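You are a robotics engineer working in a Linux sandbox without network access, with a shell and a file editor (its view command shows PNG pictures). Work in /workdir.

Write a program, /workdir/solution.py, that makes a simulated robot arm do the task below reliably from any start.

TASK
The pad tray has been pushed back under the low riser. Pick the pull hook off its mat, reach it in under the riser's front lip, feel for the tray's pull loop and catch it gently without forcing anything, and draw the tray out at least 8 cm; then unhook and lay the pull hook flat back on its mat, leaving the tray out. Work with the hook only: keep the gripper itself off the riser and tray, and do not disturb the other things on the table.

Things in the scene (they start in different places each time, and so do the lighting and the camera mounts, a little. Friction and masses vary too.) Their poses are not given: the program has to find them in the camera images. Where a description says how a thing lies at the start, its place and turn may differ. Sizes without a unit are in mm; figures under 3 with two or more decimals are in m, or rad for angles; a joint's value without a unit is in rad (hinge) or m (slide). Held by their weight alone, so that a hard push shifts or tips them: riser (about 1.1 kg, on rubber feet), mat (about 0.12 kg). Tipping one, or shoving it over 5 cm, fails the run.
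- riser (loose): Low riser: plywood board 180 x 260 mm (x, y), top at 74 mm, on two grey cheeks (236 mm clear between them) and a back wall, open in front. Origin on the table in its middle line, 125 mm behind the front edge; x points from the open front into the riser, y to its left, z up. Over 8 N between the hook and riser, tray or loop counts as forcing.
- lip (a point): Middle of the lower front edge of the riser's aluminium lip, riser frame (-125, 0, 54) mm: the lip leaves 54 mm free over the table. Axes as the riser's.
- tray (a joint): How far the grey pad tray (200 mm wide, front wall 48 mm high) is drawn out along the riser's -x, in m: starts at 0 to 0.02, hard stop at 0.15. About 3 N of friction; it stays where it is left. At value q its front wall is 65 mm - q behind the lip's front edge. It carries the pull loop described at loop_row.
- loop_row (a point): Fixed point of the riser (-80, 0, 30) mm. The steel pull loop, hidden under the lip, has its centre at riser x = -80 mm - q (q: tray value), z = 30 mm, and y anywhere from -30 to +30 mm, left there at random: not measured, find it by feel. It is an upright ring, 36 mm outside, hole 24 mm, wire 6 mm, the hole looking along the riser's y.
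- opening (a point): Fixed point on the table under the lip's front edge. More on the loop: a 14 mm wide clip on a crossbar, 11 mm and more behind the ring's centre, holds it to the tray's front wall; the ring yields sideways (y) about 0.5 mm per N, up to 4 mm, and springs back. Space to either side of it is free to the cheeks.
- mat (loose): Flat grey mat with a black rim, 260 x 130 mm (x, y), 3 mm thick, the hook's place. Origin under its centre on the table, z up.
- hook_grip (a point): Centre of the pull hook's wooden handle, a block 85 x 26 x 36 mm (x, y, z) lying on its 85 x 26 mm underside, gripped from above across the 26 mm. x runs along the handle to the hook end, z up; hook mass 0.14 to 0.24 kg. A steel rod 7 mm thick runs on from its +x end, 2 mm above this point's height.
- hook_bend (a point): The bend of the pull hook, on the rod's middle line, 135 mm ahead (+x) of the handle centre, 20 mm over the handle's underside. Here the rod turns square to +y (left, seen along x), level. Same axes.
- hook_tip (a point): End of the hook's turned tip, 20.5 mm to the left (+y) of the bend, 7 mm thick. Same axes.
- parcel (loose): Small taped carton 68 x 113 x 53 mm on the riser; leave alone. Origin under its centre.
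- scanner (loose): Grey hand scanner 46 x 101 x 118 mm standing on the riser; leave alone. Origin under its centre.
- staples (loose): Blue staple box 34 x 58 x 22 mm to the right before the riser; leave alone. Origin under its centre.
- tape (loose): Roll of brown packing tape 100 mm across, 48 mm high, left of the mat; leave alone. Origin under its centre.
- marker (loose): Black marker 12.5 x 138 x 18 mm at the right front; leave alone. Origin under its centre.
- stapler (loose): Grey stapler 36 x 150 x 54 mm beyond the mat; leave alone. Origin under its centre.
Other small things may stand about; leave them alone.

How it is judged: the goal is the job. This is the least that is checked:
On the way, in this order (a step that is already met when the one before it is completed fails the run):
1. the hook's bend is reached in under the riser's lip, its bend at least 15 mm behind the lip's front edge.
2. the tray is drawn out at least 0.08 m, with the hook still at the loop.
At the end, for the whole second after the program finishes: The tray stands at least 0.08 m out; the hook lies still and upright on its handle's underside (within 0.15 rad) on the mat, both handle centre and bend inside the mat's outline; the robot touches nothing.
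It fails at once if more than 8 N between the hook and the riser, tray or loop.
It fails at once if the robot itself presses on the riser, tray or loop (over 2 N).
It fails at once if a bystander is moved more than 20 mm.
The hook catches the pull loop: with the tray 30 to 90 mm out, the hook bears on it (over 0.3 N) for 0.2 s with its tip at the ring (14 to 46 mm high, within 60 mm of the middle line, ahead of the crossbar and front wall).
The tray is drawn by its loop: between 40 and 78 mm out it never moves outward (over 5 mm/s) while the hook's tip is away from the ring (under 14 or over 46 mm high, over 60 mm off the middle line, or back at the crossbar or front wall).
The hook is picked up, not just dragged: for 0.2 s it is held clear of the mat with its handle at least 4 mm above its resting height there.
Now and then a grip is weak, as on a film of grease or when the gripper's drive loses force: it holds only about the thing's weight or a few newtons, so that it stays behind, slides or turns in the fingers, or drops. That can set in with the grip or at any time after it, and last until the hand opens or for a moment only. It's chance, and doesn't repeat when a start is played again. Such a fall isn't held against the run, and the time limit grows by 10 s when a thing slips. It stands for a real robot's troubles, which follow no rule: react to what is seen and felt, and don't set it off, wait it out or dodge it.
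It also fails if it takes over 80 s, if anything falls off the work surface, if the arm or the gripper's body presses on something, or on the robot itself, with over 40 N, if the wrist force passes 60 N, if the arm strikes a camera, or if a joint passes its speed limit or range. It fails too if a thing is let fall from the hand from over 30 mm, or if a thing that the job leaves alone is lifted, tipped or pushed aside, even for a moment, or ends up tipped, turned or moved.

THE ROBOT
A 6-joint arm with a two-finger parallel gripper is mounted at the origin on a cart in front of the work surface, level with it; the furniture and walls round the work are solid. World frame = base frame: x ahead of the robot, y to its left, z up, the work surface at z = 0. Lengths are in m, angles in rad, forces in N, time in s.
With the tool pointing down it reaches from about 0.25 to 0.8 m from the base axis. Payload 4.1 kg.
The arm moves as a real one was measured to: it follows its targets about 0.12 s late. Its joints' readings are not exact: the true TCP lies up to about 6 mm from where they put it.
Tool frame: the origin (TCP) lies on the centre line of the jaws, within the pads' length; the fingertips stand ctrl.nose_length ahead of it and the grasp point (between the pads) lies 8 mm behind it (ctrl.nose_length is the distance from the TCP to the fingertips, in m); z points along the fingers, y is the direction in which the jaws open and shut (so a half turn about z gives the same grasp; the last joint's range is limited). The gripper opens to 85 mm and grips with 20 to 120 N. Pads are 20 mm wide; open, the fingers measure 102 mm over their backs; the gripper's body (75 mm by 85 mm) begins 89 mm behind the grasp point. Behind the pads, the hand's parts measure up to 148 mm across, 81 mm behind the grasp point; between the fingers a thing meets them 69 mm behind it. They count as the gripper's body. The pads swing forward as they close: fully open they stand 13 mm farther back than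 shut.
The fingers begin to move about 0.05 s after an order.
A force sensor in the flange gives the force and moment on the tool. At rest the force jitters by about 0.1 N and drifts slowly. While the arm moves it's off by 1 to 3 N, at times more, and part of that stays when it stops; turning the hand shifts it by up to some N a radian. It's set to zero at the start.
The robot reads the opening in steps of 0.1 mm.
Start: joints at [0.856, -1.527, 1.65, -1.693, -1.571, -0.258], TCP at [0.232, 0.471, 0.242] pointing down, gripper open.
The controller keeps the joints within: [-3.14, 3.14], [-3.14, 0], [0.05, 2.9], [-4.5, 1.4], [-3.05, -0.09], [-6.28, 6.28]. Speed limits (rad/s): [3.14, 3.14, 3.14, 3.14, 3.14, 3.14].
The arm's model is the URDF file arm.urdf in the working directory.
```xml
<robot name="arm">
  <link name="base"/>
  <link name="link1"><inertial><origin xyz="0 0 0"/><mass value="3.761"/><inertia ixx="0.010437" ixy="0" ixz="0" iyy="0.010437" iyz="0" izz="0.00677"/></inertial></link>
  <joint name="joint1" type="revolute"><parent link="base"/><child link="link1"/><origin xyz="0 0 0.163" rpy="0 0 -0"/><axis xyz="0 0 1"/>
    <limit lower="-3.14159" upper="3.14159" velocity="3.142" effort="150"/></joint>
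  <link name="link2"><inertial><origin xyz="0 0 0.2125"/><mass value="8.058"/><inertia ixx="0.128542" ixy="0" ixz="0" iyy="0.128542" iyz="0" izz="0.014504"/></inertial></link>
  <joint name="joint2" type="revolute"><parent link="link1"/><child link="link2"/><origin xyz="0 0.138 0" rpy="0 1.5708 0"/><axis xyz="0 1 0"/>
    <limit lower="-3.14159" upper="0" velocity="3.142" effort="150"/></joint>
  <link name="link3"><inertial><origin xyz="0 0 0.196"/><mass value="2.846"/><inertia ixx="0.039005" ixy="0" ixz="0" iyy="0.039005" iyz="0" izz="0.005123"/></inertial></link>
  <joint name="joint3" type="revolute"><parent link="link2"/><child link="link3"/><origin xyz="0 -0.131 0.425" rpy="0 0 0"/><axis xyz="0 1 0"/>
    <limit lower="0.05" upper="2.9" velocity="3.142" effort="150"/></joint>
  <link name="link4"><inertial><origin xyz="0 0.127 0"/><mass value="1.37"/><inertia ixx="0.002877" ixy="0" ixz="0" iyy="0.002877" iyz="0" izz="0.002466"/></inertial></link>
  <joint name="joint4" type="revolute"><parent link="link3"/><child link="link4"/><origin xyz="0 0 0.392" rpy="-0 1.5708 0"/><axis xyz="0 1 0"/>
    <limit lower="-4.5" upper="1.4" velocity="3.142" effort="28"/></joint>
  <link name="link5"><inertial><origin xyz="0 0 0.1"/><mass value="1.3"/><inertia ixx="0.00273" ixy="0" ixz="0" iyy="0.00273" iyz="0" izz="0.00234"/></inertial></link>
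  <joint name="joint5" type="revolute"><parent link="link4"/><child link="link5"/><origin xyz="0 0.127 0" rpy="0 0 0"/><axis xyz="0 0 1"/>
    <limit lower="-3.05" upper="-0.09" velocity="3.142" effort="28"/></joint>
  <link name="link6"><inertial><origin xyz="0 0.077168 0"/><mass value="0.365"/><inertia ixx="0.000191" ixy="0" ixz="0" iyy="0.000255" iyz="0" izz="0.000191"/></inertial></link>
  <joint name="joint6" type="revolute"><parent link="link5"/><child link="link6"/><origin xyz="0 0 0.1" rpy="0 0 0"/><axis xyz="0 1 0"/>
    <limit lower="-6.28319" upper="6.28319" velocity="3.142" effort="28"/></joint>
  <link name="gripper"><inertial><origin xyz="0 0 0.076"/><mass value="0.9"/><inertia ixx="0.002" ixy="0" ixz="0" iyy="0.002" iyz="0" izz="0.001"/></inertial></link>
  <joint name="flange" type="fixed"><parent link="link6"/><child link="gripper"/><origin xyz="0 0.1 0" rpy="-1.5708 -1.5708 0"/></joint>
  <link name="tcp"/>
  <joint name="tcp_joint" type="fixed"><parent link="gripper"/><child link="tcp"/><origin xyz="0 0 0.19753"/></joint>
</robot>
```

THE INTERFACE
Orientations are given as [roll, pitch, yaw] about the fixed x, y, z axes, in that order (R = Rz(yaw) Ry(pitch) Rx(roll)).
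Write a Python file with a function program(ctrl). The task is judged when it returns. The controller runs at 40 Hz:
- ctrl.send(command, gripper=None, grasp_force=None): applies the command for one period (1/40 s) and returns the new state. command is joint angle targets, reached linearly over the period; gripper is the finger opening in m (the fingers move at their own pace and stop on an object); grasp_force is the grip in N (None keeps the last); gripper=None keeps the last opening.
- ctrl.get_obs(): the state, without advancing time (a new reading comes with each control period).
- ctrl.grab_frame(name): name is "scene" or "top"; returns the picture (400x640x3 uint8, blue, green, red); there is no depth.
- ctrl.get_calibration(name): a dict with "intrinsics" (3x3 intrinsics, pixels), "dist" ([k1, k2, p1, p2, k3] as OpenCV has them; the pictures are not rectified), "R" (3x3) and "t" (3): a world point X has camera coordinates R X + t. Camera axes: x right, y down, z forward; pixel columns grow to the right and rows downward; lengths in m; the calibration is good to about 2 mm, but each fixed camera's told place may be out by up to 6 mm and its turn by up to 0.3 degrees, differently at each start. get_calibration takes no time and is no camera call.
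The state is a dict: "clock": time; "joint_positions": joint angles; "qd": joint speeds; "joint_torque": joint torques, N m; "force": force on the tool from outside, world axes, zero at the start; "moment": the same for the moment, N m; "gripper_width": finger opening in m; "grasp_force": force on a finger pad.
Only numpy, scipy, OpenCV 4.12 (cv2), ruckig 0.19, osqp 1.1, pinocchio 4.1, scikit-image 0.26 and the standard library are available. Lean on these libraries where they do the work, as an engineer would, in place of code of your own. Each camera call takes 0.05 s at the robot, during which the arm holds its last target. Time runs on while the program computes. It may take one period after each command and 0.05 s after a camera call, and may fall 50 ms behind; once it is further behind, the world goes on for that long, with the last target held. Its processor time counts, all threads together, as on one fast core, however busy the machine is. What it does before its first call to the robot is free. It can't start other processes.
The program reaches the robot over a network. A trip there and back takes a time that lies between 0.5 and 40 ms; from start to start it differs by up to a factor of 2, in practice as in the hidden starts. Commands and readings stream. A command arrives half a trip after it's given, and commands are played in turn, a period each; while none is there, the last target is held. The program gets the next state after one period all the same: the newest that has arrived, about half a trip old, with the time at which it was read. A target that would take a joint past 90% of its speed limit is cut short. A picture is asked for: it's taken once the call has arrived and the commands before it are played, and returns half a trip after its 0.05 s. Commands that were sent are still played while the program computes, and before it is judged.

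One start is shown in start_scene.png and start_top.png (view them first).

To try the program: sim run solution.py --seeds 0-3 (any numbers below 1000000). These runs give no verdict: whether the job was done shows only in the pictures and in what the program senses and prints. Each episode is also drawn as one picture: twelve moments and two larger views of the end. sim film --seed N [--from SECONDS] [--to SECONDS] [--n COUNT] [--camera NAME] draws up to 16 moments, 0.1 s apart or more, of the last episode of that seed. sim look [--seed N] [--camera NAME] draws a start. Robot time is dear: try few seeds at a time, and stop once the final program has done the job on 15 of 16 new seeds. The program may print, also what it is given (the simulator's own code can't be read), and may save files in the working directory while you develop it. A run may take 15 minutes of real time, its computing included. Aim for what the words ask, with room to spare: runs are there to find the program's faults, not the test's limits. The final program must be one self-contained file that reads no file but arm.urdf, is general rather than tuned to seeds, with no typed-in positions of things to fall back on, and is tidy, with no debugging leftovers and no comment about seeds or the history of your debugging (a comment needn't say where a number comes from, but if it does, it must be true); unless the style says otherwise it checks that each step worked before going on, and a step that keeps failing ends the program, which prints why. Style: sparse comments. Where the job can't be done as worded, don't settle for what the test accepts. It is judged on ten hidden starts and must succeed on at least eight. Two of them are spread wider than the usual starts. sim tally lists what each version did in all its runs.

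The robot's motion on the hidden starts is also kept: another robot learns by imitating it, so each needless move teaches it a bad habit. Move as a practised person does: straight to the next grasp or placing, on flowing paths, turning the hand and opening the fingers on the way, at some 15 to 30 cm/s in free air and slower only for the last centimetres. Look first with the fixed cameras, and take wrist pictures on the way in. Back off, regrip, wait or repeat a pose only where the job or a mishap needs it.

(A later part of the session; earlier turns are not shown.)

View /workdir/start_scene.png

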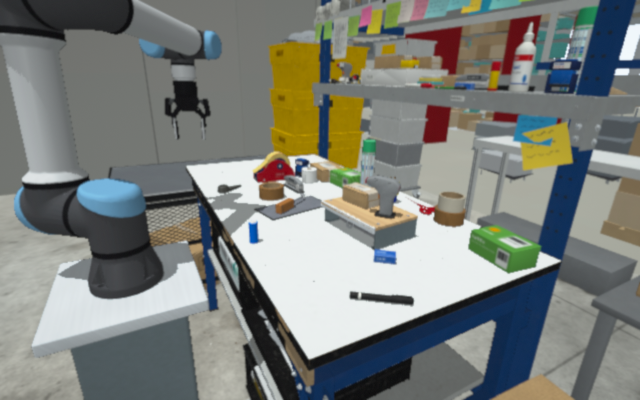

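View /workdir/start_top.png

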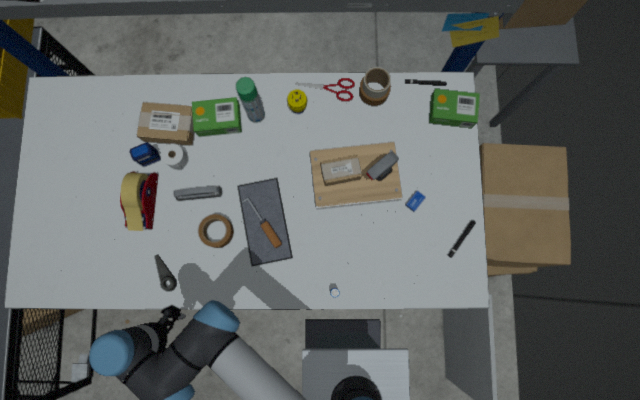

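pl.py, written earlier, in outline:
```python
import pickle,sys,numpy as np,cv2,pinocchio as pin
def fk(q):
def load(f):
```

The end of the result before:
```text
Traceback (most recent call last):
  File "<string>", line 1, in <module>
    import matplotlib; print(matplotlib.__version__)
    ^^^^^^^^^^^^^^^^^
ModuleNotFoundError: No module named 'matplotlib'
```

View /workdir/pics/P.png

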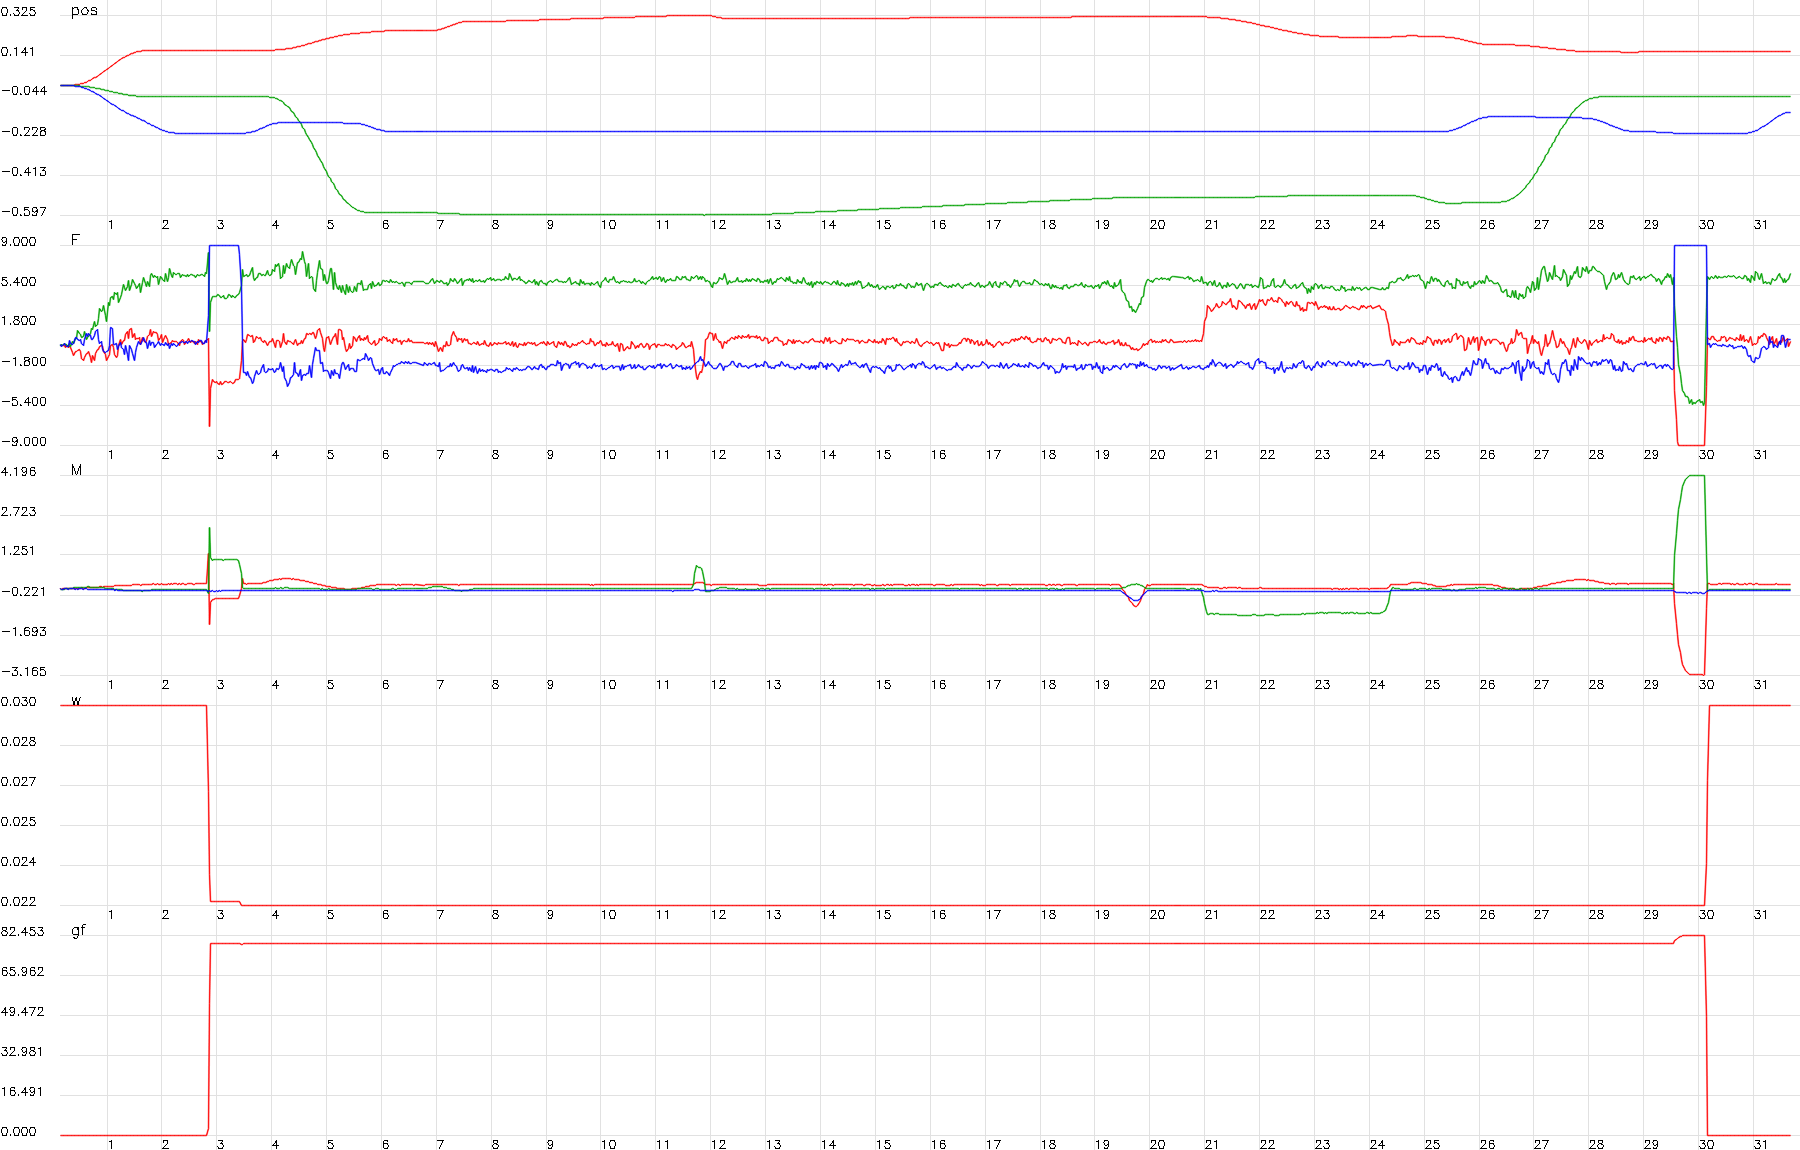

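```bash
cd /workdir; cat > t2.py <<'E'
from pl import *
np.set_printoptions(precision=3,suppress=True,linewidth=200)
d=load('logs/220008987.pkl');t=d['clock']
for a,b in [(2.6,3.05),(3.35,3.6),(11.55,12.05),(19.3,19.95),(20.8,21.2),(29.3,29.8)]:
    for i in np.where((t>a)&(t<b))[0]: print(round(t[i],3),d['cmd'][i]*1e3,d['pos'][i]*1e3,d['force'][i],d['moment'][i],d['gripper_width'][i],round(d['grasp_force'][i]))
    print()
for a,b in[(2.3,2.6),(6.3,6.8),(7,7.8),(8.5,11.5),(13,19),(22,23),(31,32)]:
    s=(t>a)&(t<b);print(a,b,d['force'][s].mean(0),d['force'][s].std(0),d['moment'][s].mean(0),d['moment'][s].std(0))
s=(t>6)&(t<26)
cv2.imwrite('pics/P.png',np.vstack([panel(t,(d['moment'][:,k]-d['moment'][260,k]).clip(-.25,.25),'M%d'%k) for k in range(3)]))
F=d['frames']
T=[cv2.resize(f[110:290,300:440],None,fx=3.5,fy=3.5,interpolation=cv2.INTER_CUBIC) for n,_,f in F if n=='top'][1:]
S=[cv2.resize(f[160:280,280:420],None,fx=3.5,fy=3.5,interpolation=cv2.INTER_CUBIC) for n,_,f in F if n=='scene'][1:]
cv2.imwrite('pics/Z.png',np.vstack([np.hstack(T),np.hstack(S)]))
E
python3 t2.py
```

View /workdir/pics/P.png

View /workdir/pics/Z.png

```text
2.617 [394.348 420.136  22.   ] [394.348 420.138  22.002] [0.332 6.046 0.031] [ 0.195 -0.013 -0.067] 0.06032 0
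2.642 [394.348 420.136  22.   ] [394.35  420.135  22.002] [0.071 6.367 0.333] [ 0.188 -0.01  -0.065] 0.05655 0
2.667 [394.348 420.136  22.   ] [394.35  420.143  22.007] [0.521 6.211 0.198] [ 0.19  -0.011 -0.063] 0.05278 0
2.692 [394.348 420.136  22.   ] [394.345 420.136  22.   ] [0.27  6.284 0.368] [ 0.187 -0.011 -0.067] 0.049155 0
2.717 [394.348 420.136  22.   ] [394.343 420.142  22.002] [0.296 6.389 0.427] [ 0.19  -0.008 -0.07 ] 0.045385 0
2.742 [394.348 420.136  22.   ] [394.35  420.135  22.002] [0.044 6.349 0.17 ] [ 0.186 -0.012 -0.071] 0.041615 0
2.767 [394.348 420.136  22.   ] [394.345 420.136  22.   ] [0.23  6.156 0.169] [ 0.185 -0.014 -0.068] 0.037845000000000004 0
2.792 [394.348 420.136  22.   ] [394.347 420.133  22.   ] [0.42  6.485 0.361] [ 0.187 -0.018 -0.061] 0.034075 0
2.817 [394.348 420.136  22.   ] [394.345 420.136  22.   ] [0.384 6.392 0.255] [ 0.194 -0.013 -0.069] 0.030305 0
2.842 [394.348 420.136  22.   ] [394.349 420.142  22.003] [0.6   8.318 2.648] [ 1.293 -0.165 -0.099] 0.02668 3
2.867 [394.348 420.136  22.   ] [394.441 420.351  22.255] [-7.363  1.252 18.14 ] [-1.308  2.27  -0.064] 0.02349 54
2.892 [394.348 420.136  22.   ] [394.444 420.333  22.528] [-3.889  3.797 10.608] [-0.505  1.17  -0.075] 0.022475 79
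2.917 [394.348 420.136  22.   ] [394.437 420.336  22.541] [-3.117  4.321  9.63 ] [-0.371  1.049 -0.064] 0.022475 79
2.942 [394.348 420.136  22.   ] [394.445 420.333  22.543] [-3.254  4.404  9.708] [-0.369  1.08  -0.074] 0.022475 79
2.967 [394.348 420.136  22.   ] [394.444 420.328  22.539] [-3.389  4.4    9.86 ] [-0.359  1.079 -0.074] 0.022475 79
2.992 [394.348 420.136  22.   ] [394.441 420.331  22.542] [-3.287  4.371  9.604] [-0.349  1.069 -0.072] 0.022475 79
3.017 [394.348 420.136  22.   ] [394.436 420.327  22.537] [-3.454  4.502  9.608] [-0.35   1.077 -0.074] 0.022475 79
3.042 [394.348 420.136  22.   ] [394.44  420.33   22.545] [-3.518  4.422  9.531] [-0.35   1.077 -0.068] 0.022475 79

3.367 [394.348 420.136  22.111] [394.441 420.331  22.542] [-3.111  4.437  9.623] [-0.35   1.068 -0.072] 0.022475 79
3.392 [394.348 420.136  22.356] [394.446 420.33   22.549] [-3.081  4.551  9.088] [-0.332  1.036 -0.064] 0.022475 79
3.417 [394.348 420.136  22.803] [394.433 420.329  22.554] [-2.99   4.763  8.112] [-0.225  0.902 -0.065] 0.022475 79
3.442 [394.348 420.136  23.488] [394.427 420.317  22.594] [-1.374  5.333  5.307] [ 0.017  0.566 -0.06 ] 0.02233 79
3.467 [394.348 420.136  24.438] [394.386 420.291  22.642] [0.336 6.774 0.294] [ 0.405  0.053 -0.049] 0.02233 79
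3.492 [394.348 420.136  25.667] [394.331 420.221  22.753] [ 0.47   6.193 -2.482] [ 0.191  0.014 -0.064] 0.02233 79
3.517 [394.348 420.136  27.176] [394.225 420.106  22.991] [ 0.247  6.215 -2.508] [ 0.187  0.027 -0.073] 0.02233 79
3.542 [394.348 420.136  28.959] [394.163 420.032  23.495] [ 0.473  6.346 -2.731] [ 0.182  0.019 -0.06 ] 0.02233 79
3.567 [394.348 420.136  31.   ] [394.117 419.994  24.272] [ 0.921  6.17  -2.374] [ 0.198  0.015 -0.066] 0.02233 79
3.592 [394.348 420.136  33.277] [394.103 419.973  25.333] [ 0.872  6.214 -2.89 ] [ 0.188  0.014 -0.061] 0.02233 79

11.558 [ 556.073 -125.947   29.   ] [ 555.006 -125.758   28.813] [-0.207  5.904 -1.924] [ 0.167  0.007 -0.06 ] 0.02233 79
11.583 [ 556.271 -125.974   29.   ] [ 555.209 -125.784   28.815] [-0.151  5.856 -2.098] [ 0.159  0.023 -0.061] 0.02233 79
11.608 [ 556.47 -126.     29.  ] [ 555.403 -125.814   28.816] [-0.085  5.804 -1.963] [ 0.167  0.018 -0.06 ] 0.02233 79
11.633 [ 556.668 -126.026   29.   ] [ 555.604 -125.832   28.814] [-0.098  5.84  -2.219] [ 0.171  0.015 -0.061] 0.02233 79
11.658 [ 556.866 -126.052   29.   ] [ 555.804 -125.864   28.819] [ 0.271  6.17  -2.082] [ 0.165  0.009 -0.068] 0.02233 79
11.683 [ 557.065 -126.078   29.   ] [ 555.999 -125.894   28.816] [-0.379  5.96  -1.868] [ 0.181  0.165 -0.049] 0.02233 79
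11.708 [ 557.263 -126.104   29.   ] [ 556.137 -125.908   28.791] [-1.517  6.07  -1.78 ] [ 0.221  0.569 -0.032] 0.02233 79
11.733 [ 557.461 -126.13    29.   ] [ 556.234 -125.914   28.742] [-2.849  6.224 -1.541] [ 0.236  0.875 -0.033] 0.02233 79
11.758 [ 557.44  -126.128   29.   ] [ 556.348 -125.935   28.699] [-3.089  6.209 -1.445] [ 0.23   0.841 -0.034] 0.02233 79
11.783 [ 557.302 -126.109   29.   ] [ 556.513 -125.954   28.68 ] [-2.781  5.933 -1.5  ] [ 0.237  0.799 -0.031] 0.02233 79
11.808 [ 556.967 -126.065   29.   ] [ 556.671 -125.972   28.682] [-2.391  6.144 -1.066] [ 0.234  0.777 -0.039] 0.02233 79
11.833 [ 556.385 -125.989   29.   ] [ 556.769 -125.987   28.691] [-2.459  5.895 -1.428] [ 0.228  0.749 -0.038] 0.02233 79
11.858 [ 555.537 -125.877   29.   ] [ 556.763 -126.002   28.688] [-2.13   6.143 -1.329] [ 0.226  0.655 -0.039] 0.02233 79
11.883 [ 554.431 -125.731   29.   ] [ 556.64  -126.03    28.703] [-0.995  5.978 -1.673] [ 0.19   0.291 -0.055] 0.02233 79
11.908 [ 553.091 -125.554   29.   ] [ 556.414 -126.005   28.741] [ 0.534  5.745 -1.895] [ 0.147 -0.075 -0.064] 0.02233 79
11.933 [ 551.562 -125.353   29.   ] [ 555.908 -125.898   28.722] [ 0.583  5.766 -1.68 ] [ 0.157 -0.078 -0.06 ] 0.02233 79
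11.958 [ 549.9   -125.134   29.   ] [ 555.233 -125.814   28.757] [ 0.841  5.692 -1.468] [ 0.152 -0.083 -0.067] 0.02233 79
11.983 [ 548.169 -124.906   29.   ] [ 554.315 -125.695   28.788] [ 1.091  5.723 -1.713] [ 0.155 -0.083 -0.057] 0.02233 79
12.008 [ 546.439 -124.678   29.   ] [ 553.163 -125.544   28.787] [ 1.044  5.305 -1.811] [ 0.144 -0.068 -0.061] 0.02233 79
12.033 [ 544.776 -124.459   29.   ] [ 551.842 -125.359   28.796] [ 1.063  5.202 -1.987] [ 0.155 -0.05  -0.06 ] 0.02233 79

19.308 [549.05  -46.498  29.   ] [548.713 -47.832  28.819] [ 0.297  5.328 -2.227] [ 0.159  0.005 -0.059] 0.02233 79
19.333 [549.089 -46.201  29.   ] [548.758 -47.529  28.825] [ 0.376  5.053 -1.89 ] [ 0.155  0.009 -0.055] 0.02233 79
19.358 [549.129 -45.904  29.   ] [548.802 -47.239  28.83 ] [ 0.074  5.585 -2.048] [ 0.157  0.016 -0.055] 0.02233 79
19.383 [549.168 -45.606  29.   ] [548.837 -46.935  28.821] [ 0.19   5.266 -1.823] [ 0.156  0.003 -0.053] 0.02233 79
19.408 [549.207 -45.309  29.   ] [548.877 -46.637  28.825] [ 0.231  5.335 -1.938] [ 0.16   0.009 -0.056] 0.02233 79
19.433 [549.246 -45.011  29.   ] [548.917 -46.343  28.827] [ 0.488  5.411 -2.046] [ 0.15   0.007 -0.048] 0.02233 79
19.458 [549.285 -44.714  29.   ] [548.951 -46.043  28.827] [-0.072  5.881 -2.215] [ 0.134  0.015 -0.067] 0.02233 79
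19.483 [549.325 -44.416  29.   ] [548.994 -45.76   28.827] [ 0.249  5.018 -1.92 ] [ 0.061  0.022 -0.098] 0.02233 79
19.508 [549.364 -44.119  29.   ] [549.024 -45.481  28.821] [-0.058  4.847 -1.841] [-0.014  0.042 -0.138] 0.02233 79
19.533 [549.403 -43.822  29.   ] [549.063 -45.212  28.828] [-0.023  4.627 -1.705] [-0.099  0.065 -0.172] 0.02233 79
19.558 [549.442 -43.524  29.   ] [549.101 -44.956  28.835] [ 0.189  4.329 -1.859] [-0.176  0.073 -0.218] 0.02233 79
19.583 [549.481 -43.227  29.   ] [549.137 -44.689  28.84 ] [-0.068  4.    -1.989] [-0.254  0.093 -0.256] 0.02233 79
19.608 [549.521 -42.929  29.   ] [549.173 -44.433  28.841] [-0.037  3.882 -1.892] [-0.324  0.111 -0.283] 0.02233 79
19.633 [549.56  -42.632  29.   ] [549.212 -44.174  28.847] [-0.07   3.392 -1.672] [-0.406  0.134 -0.322] 0.02233 79
19.658 [549.557 -42.655  29.   ] [549.245 -43.91   28.847] [-0.396  3.466 -1.755] [-0.49   0.15  -0.354] 0.02233 79
19.683 [549.539 -42.793  29.   ] [549.272 -43.653  28.841] [-0.249  3.001 -1.62 ] [-0.552  0.158 -0.391] 0.02233 79
19.708 [549.498 -43.101  29.   ] [549.301 -43.445  28.849] [-0.398  3.228 -1.781] [-0.61   0.177 -0.421] 0.02233 79
19.733 [549.434 -43.584  29.   ] [549.315 -43.323  28.851] [-0.424  2.959 -1.751] [-0.642  0.179 -0.432] 0.02233 79
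19.758 [549.353 -44.204  29.   ] [549.325 -43.303  28.857] [-0.327  3.119 -2.146] [-0.633  0.187 -0.434] 0.02233 79
19.783 [549.261 -44.899  29.   ] [549.311 -43.467  28.86 ] [-0.532  3.28  -1.77 ] [-0.598  0.183 -0.419] 0.02233 79
19.808 [549.169 -45.595  29.   ] [549.281 -43.669  28.861] [-0.407  3.766 -1.9  ] [-0.504  0.156 -0.379] 0.02233 79
19.833 [549.088 -46.215  29.   ] [549.239 -43.988  28.861] [-0.323  3.685 -1.481] [-0.415  0.139 -0.342] 0.02233 79
19.858 [549.024 -46.697  29.   ] [549.182 -44.403  28.852] [-0.223  4.25  -1.8  ] [-0.296  0.111 -0.275] 0.02233 79
19.883 [548.983 -47.006  29.   ] [549.118 -44.882  28.851] [ 0.149  4.394 -1.583] [-0.163  0.083 -0.218] 0.02233 79
19.908 [548.965 -47.144  29.   ] [549.053 -45.372  28.847] [-0.043  5.171 -1.905] [-0.031  0.06  -0.153] 0.02233 79
19.933 [548.962 -47.167  29.   ] [548.991 -45.826  28.841] [ 0.13   5.729 -1.741] [ 0.08   0.032 -0.097] 0.02233 79

20.825 [548.332 -47.084  29.   ] [548.634 -47.093  28.821] [ 0.531  5.842 -2.045] [ 0.167 -0.002 -0.056] 0.02233 79
20.85 [548.155 -47.06   29.   ] [548.559 -47.087  28.823] [ 0.296  5.796 -1.989] [ 0.168 -0.005 -0.067] 0.02233 79
20.875 [547.949 -47.033  29.   ] [548.473 -47.068  28.832] [ 0.45   5.934 -1.941] [ 0.163  0.001 -0.066] 0.02233 79
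20.9 [547.714 -47.002  29.   ] [548.351 -47.057  28.823] [ 0.348  5.73  -1.861] [ 0.173 -0.002 -0.058] 0.02233 79
20.925 [547.448 -46.967  29.   ] [548.217 -47.044  28.827] [ 0.365  5.689 -2.097] [ 0.171  0.001 -0.059] 0.02233 79
20.95 [547.149 -46.928  29.   ] [548.048 -47.009  28.82 ] [ 0.301  6.121 -2.079] [ 0.154 -0.088 -0.062] 0.02233 79
20.975 [546.818 -46.884  29.   ] [547.893 -47.     28.84 ] [ 1.059  5.521 -2.216] [ 0.135 -0.298 -0.068] 0.02233 79
21.0 [546.452 -46.836  29.   ] [547.739 -46.983  28.881] [ 2.103  5.658 -2.033] [ 0.102 -0.549 -0.075] 0.02233 79
21.025 [546.05  -46.783  29.   ] [547.585 -46.969  28.931] [ 2.61   5.608 -2.069] [ 0.074 -0.839 -0.081] 0.02233 79
21.05 [545.614 -46.725  29.   ] [547.398 -46.954  28.987] [ 3.593  5.381 -1.828] [ 0.054 -0.951 -0.083] 0.02233 79
21.075 [545.14  -46.663  29.   ] [547.144 -46.933  29.027] [ 3.446  5.618 -1.988] [ 0.057 -0.934 -0.074] 0.02233 79
21.1 [544.63  -46.596  29.   ] [546.819 -46.889  29.048] [ 3.212  5.679 -1.591] [ 0.06  -0.919 -0.079] 0.02233 79
21.125 [544.083 -46.524  29.   ] [546.442 -46.846  29.055] [ 3.016  5.622 -1.721] [ 0.049 -0.919 -0.079] 0.02233 79
21.15 [543.498 -46.447  29.   ] [546.026 -46.79   29.059] [ 3.096  5.371 -1.332] [ 0.051 -0.912 -0.072] 0.02233 79
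21.175 [542.875 -46.364  29.   ] [545.58  -46.737  29.06 ] [ 3.368  5.799 -1.642] [ 0.05  -0.925 -0.079] 0.02233 79

29.317 [386.301 419.49   24.662] [386.176 419.415  26.385] [ 0.556  5.441 -1.876] [ 0.193  0.01  -0.058] 0.02233 79
29.342 [386.301 419.49   24.253] [386.172 419.416  25.979] [ 0.293  5.831 -2.087] [ 0.188  0.014 -0.061] 0.02233 79
29.367 [386.301 419.49   23.857] [386.172 419.416  25.574] [ 0.714  5.819 -1.816] [ 0.185  0.014 -0.064] 0.02233 79
29.392 [386.301 419.49   23.477] [386.171 419.415  25.163] [ 0.554  6.124 -1.763] [ 0.198  0.018 -0.062] 0.02233 79
29.417 [386.301 419.49   23.117] [386.168 419.413  24.755] [ 0.531  6.081 -1.948] [ 0.192  0.015 -0.062] 0.02233 79
29.442 [386.301 419.49   22.779] [386.166 419.408  24.349] [ 0.748  6.453 -1.74 ] [ 0.192  0.016 -0.069] 0.02233 79
29.467 [386.301 419.49   22.468] [386.16  419.408  23.946] [ 0.69   6.1   -1.939] [ 0.196  0.017 -0.062] 0.02233 79
29.492 [386.301 419.49   22.185] [386.168 419.401  23.57 ] [ 0.346  6.336 -2.158] [ 0.198  0.018 -0.06 ] 0.02233 79
29.517 [386.301 419.49   21.932] [386.164 419.403  23.206] [ 0.332  5.488 -2.217] [ 0.181  0.026 -0.063] 0.02233 79
29.542 [386.301 419.49   21.71 ] [386.161 419.404  22.868] [ 0.397  6.062 -2.075] [ 0.184  0.02  -0.066] 0.02233 79
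29.567 [386.301 419.49   21.521] [386.153 419.412  22.559] [-4.058  3.511 10.426] [-0.518  1.232 -0.095] 0.02233 80
29.592 [386.301 419.49   21.365] [386.189 419.447  22.49 ] [-6.742  0.787 15.251] [-1.276  2.045 -0.118] 0.02233 81
29.617 [386.301 419.49   21.24 ] [386.19  419.459  22.441] [-8.727 -0.195 18.579] [-1.675  2.51  -0.123] 0.02233 81
29.642 [386.301 419.49   21.144] [386.219 419.48   22.421] [-9.783 -1.728 21.687] [-2.054  2.935 -0.117] 0.02233 81
29.667 [386.301 419.49   21.077] [386.224 419.491  22.394] [-11.051  -2.683  24.638] [-2.354  3.279 -0.128] 0.02233 82
29.692 [386.301 419.49   21.034] [386.237 419.506  22.377] [-11.899  -3.429  26.74 ] [-2.591  3.569 -0.129] 0.02233 82
29.717 [386.301 419.49   21.01 ] [386.244 419.51   22.363] [-12.757  -4.11   28.203] [-2.777  3.782 -0.129] 0.02233 82
29.742 [386.301 419.49   21.001] [386.248 419.519  22.348] [-13.41   -4.399  29.486] [-2.929  3.942 -0.136] 0.02233 82
29.767 [386.301 419.49   21.   ] [386.254 419.523  22.343] [-13.69   -4.635  30.168] [-3.014  4.045 -0.139] 0.02233 82
29.792 [386.301 419.49   21.   ] [386.248 419.523  22.338] [-13.583  -4.676  30.613] [-3.075  4.112 -0.15 ] 0.02233 82

2.3 2.6 [0.3   6.269 0.272] [0.162 0.092 0.067] [ 0.186 -0.011 -0.066] [0.003 0.005 0.004]
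6.3 6.8 [ 0.302  5.598 -1.612] [0.116 0.103 0.09 ] [ 0.151  0.011 -0.056] [0.004 0.004 0.003]
7 7.8 [ 0.214  5.745 -2.055] [0.403 0.159 0.25 ] [ 0.16   0.001 -0.06 ] [0.008 0.054 0.003]
8.5 11.5 [ 0.032  5.732 -1.93 ] [0.2   0.199 0.194] [ 0.159  0.016 -0.06 ] [0.006 0.006 0.004]
13 19 [ 0.295  5.448 -1.938] [0.222 0.232 0.202] [ 0.153  0.007 -0.056] [0.006 0.006 0.004]
22 23 [ 3.772  5.318 -1.952] [0.305 0.293 0.28 ] [ 0.025 -0.936 -0.086] [0.007 0.018 0.005]
31 32 [ 0.422  5.946 -0.129] [0.306 0.31  0.651] [ 0.178 -0.021 -0.061] [0.005 0.005 0.004]
```

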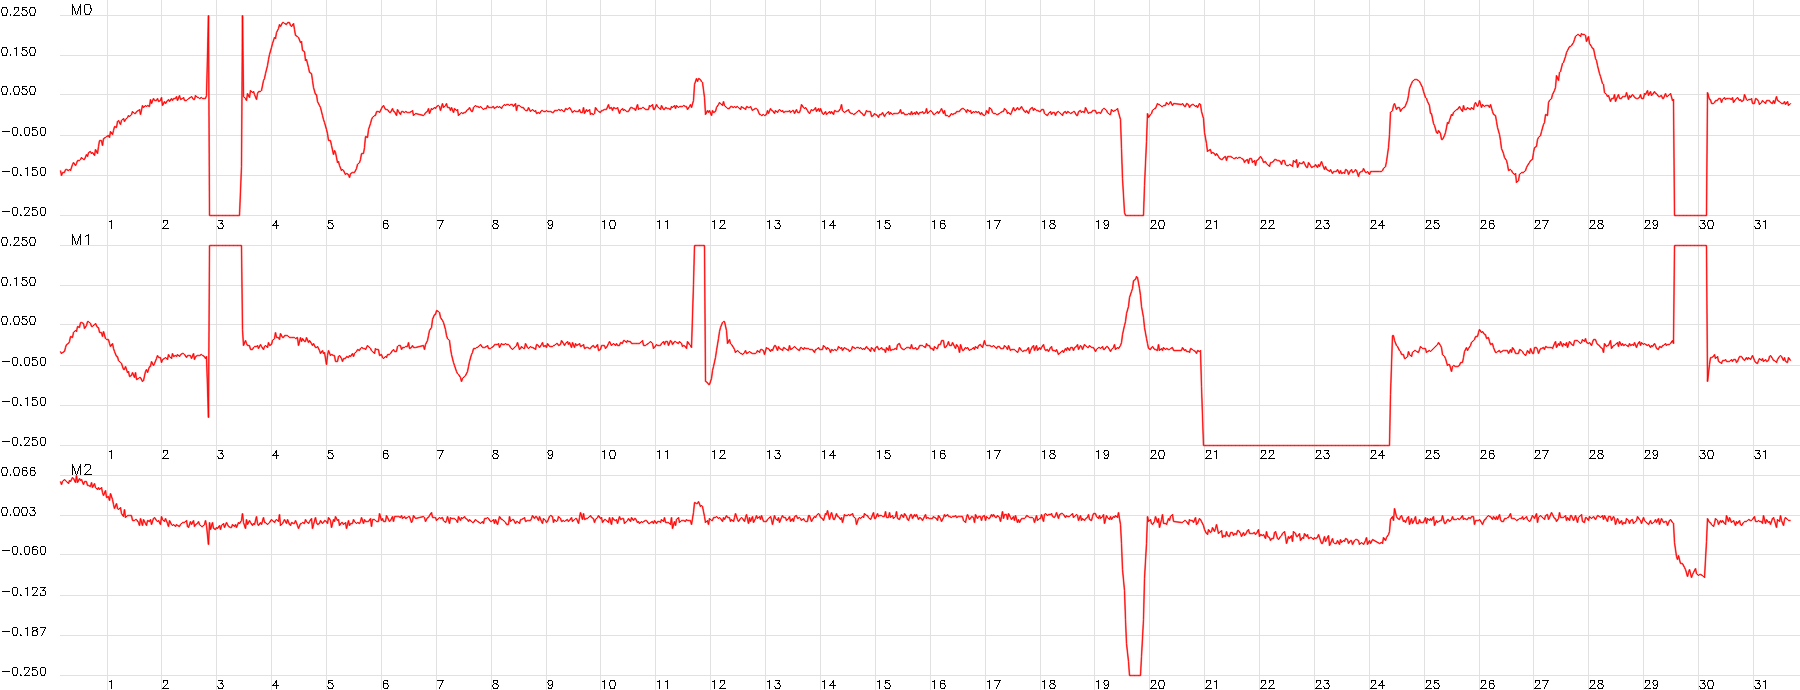

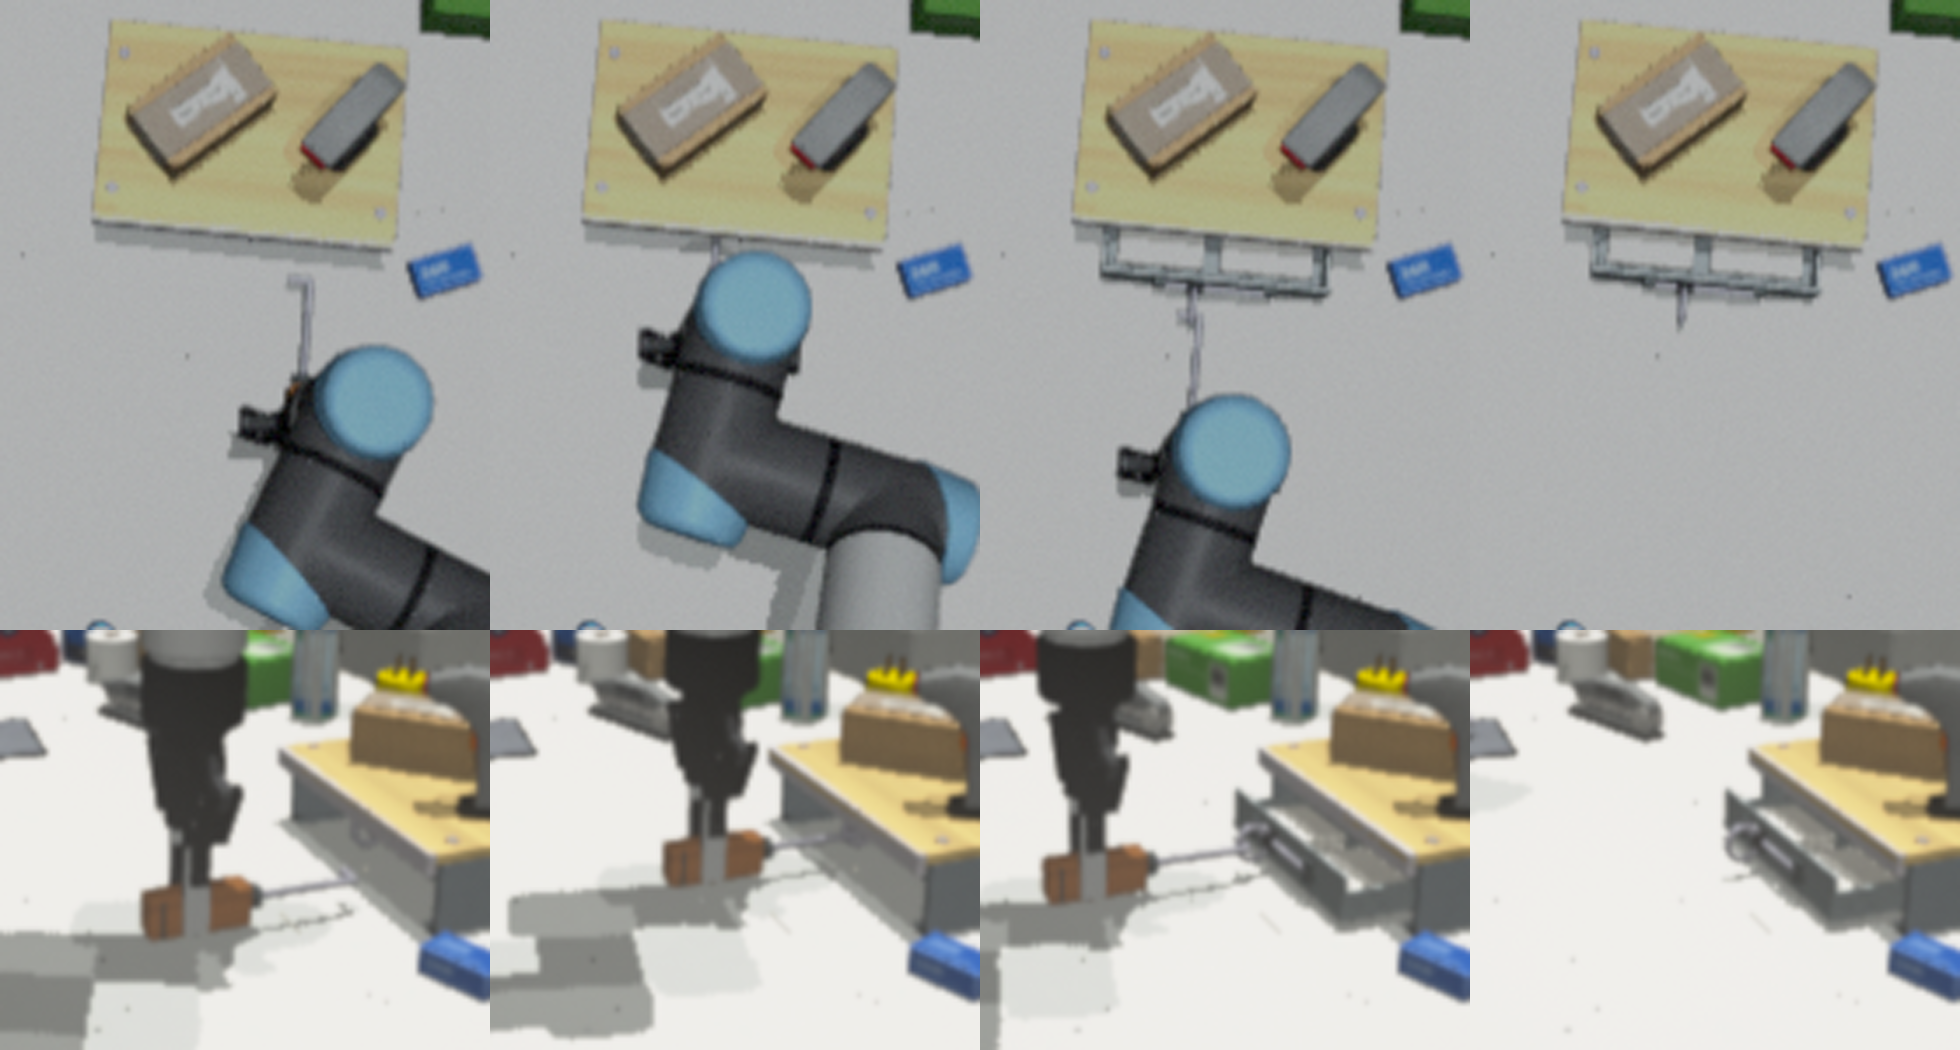

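```bash
cd /workdir; mkdir -p looks; time (for s in $(seq 100 179); do f=$(sim look --seed $s --camera top | awk '{print $2}'); mv $f looks/top$s.png; done); python3 - <<'E'
import cv2,numpy as np
I=[cv2.resize(cv2.imread(f'looks/top{s}.png')[90:330,150:470],None,fx=.62,fy=.62,interpolation=cv2.INTER_AREA) for s in range(100,180)]
cv2.imwrite('pics/T.png',np.vstack([np.hstack(I[i:i+10]) for i in range(0,80,10)]))
E
```

View /workdir/pics/T.png

```text

real	5m28.482s
user	0m3.113s
sys	0m1.237s
```

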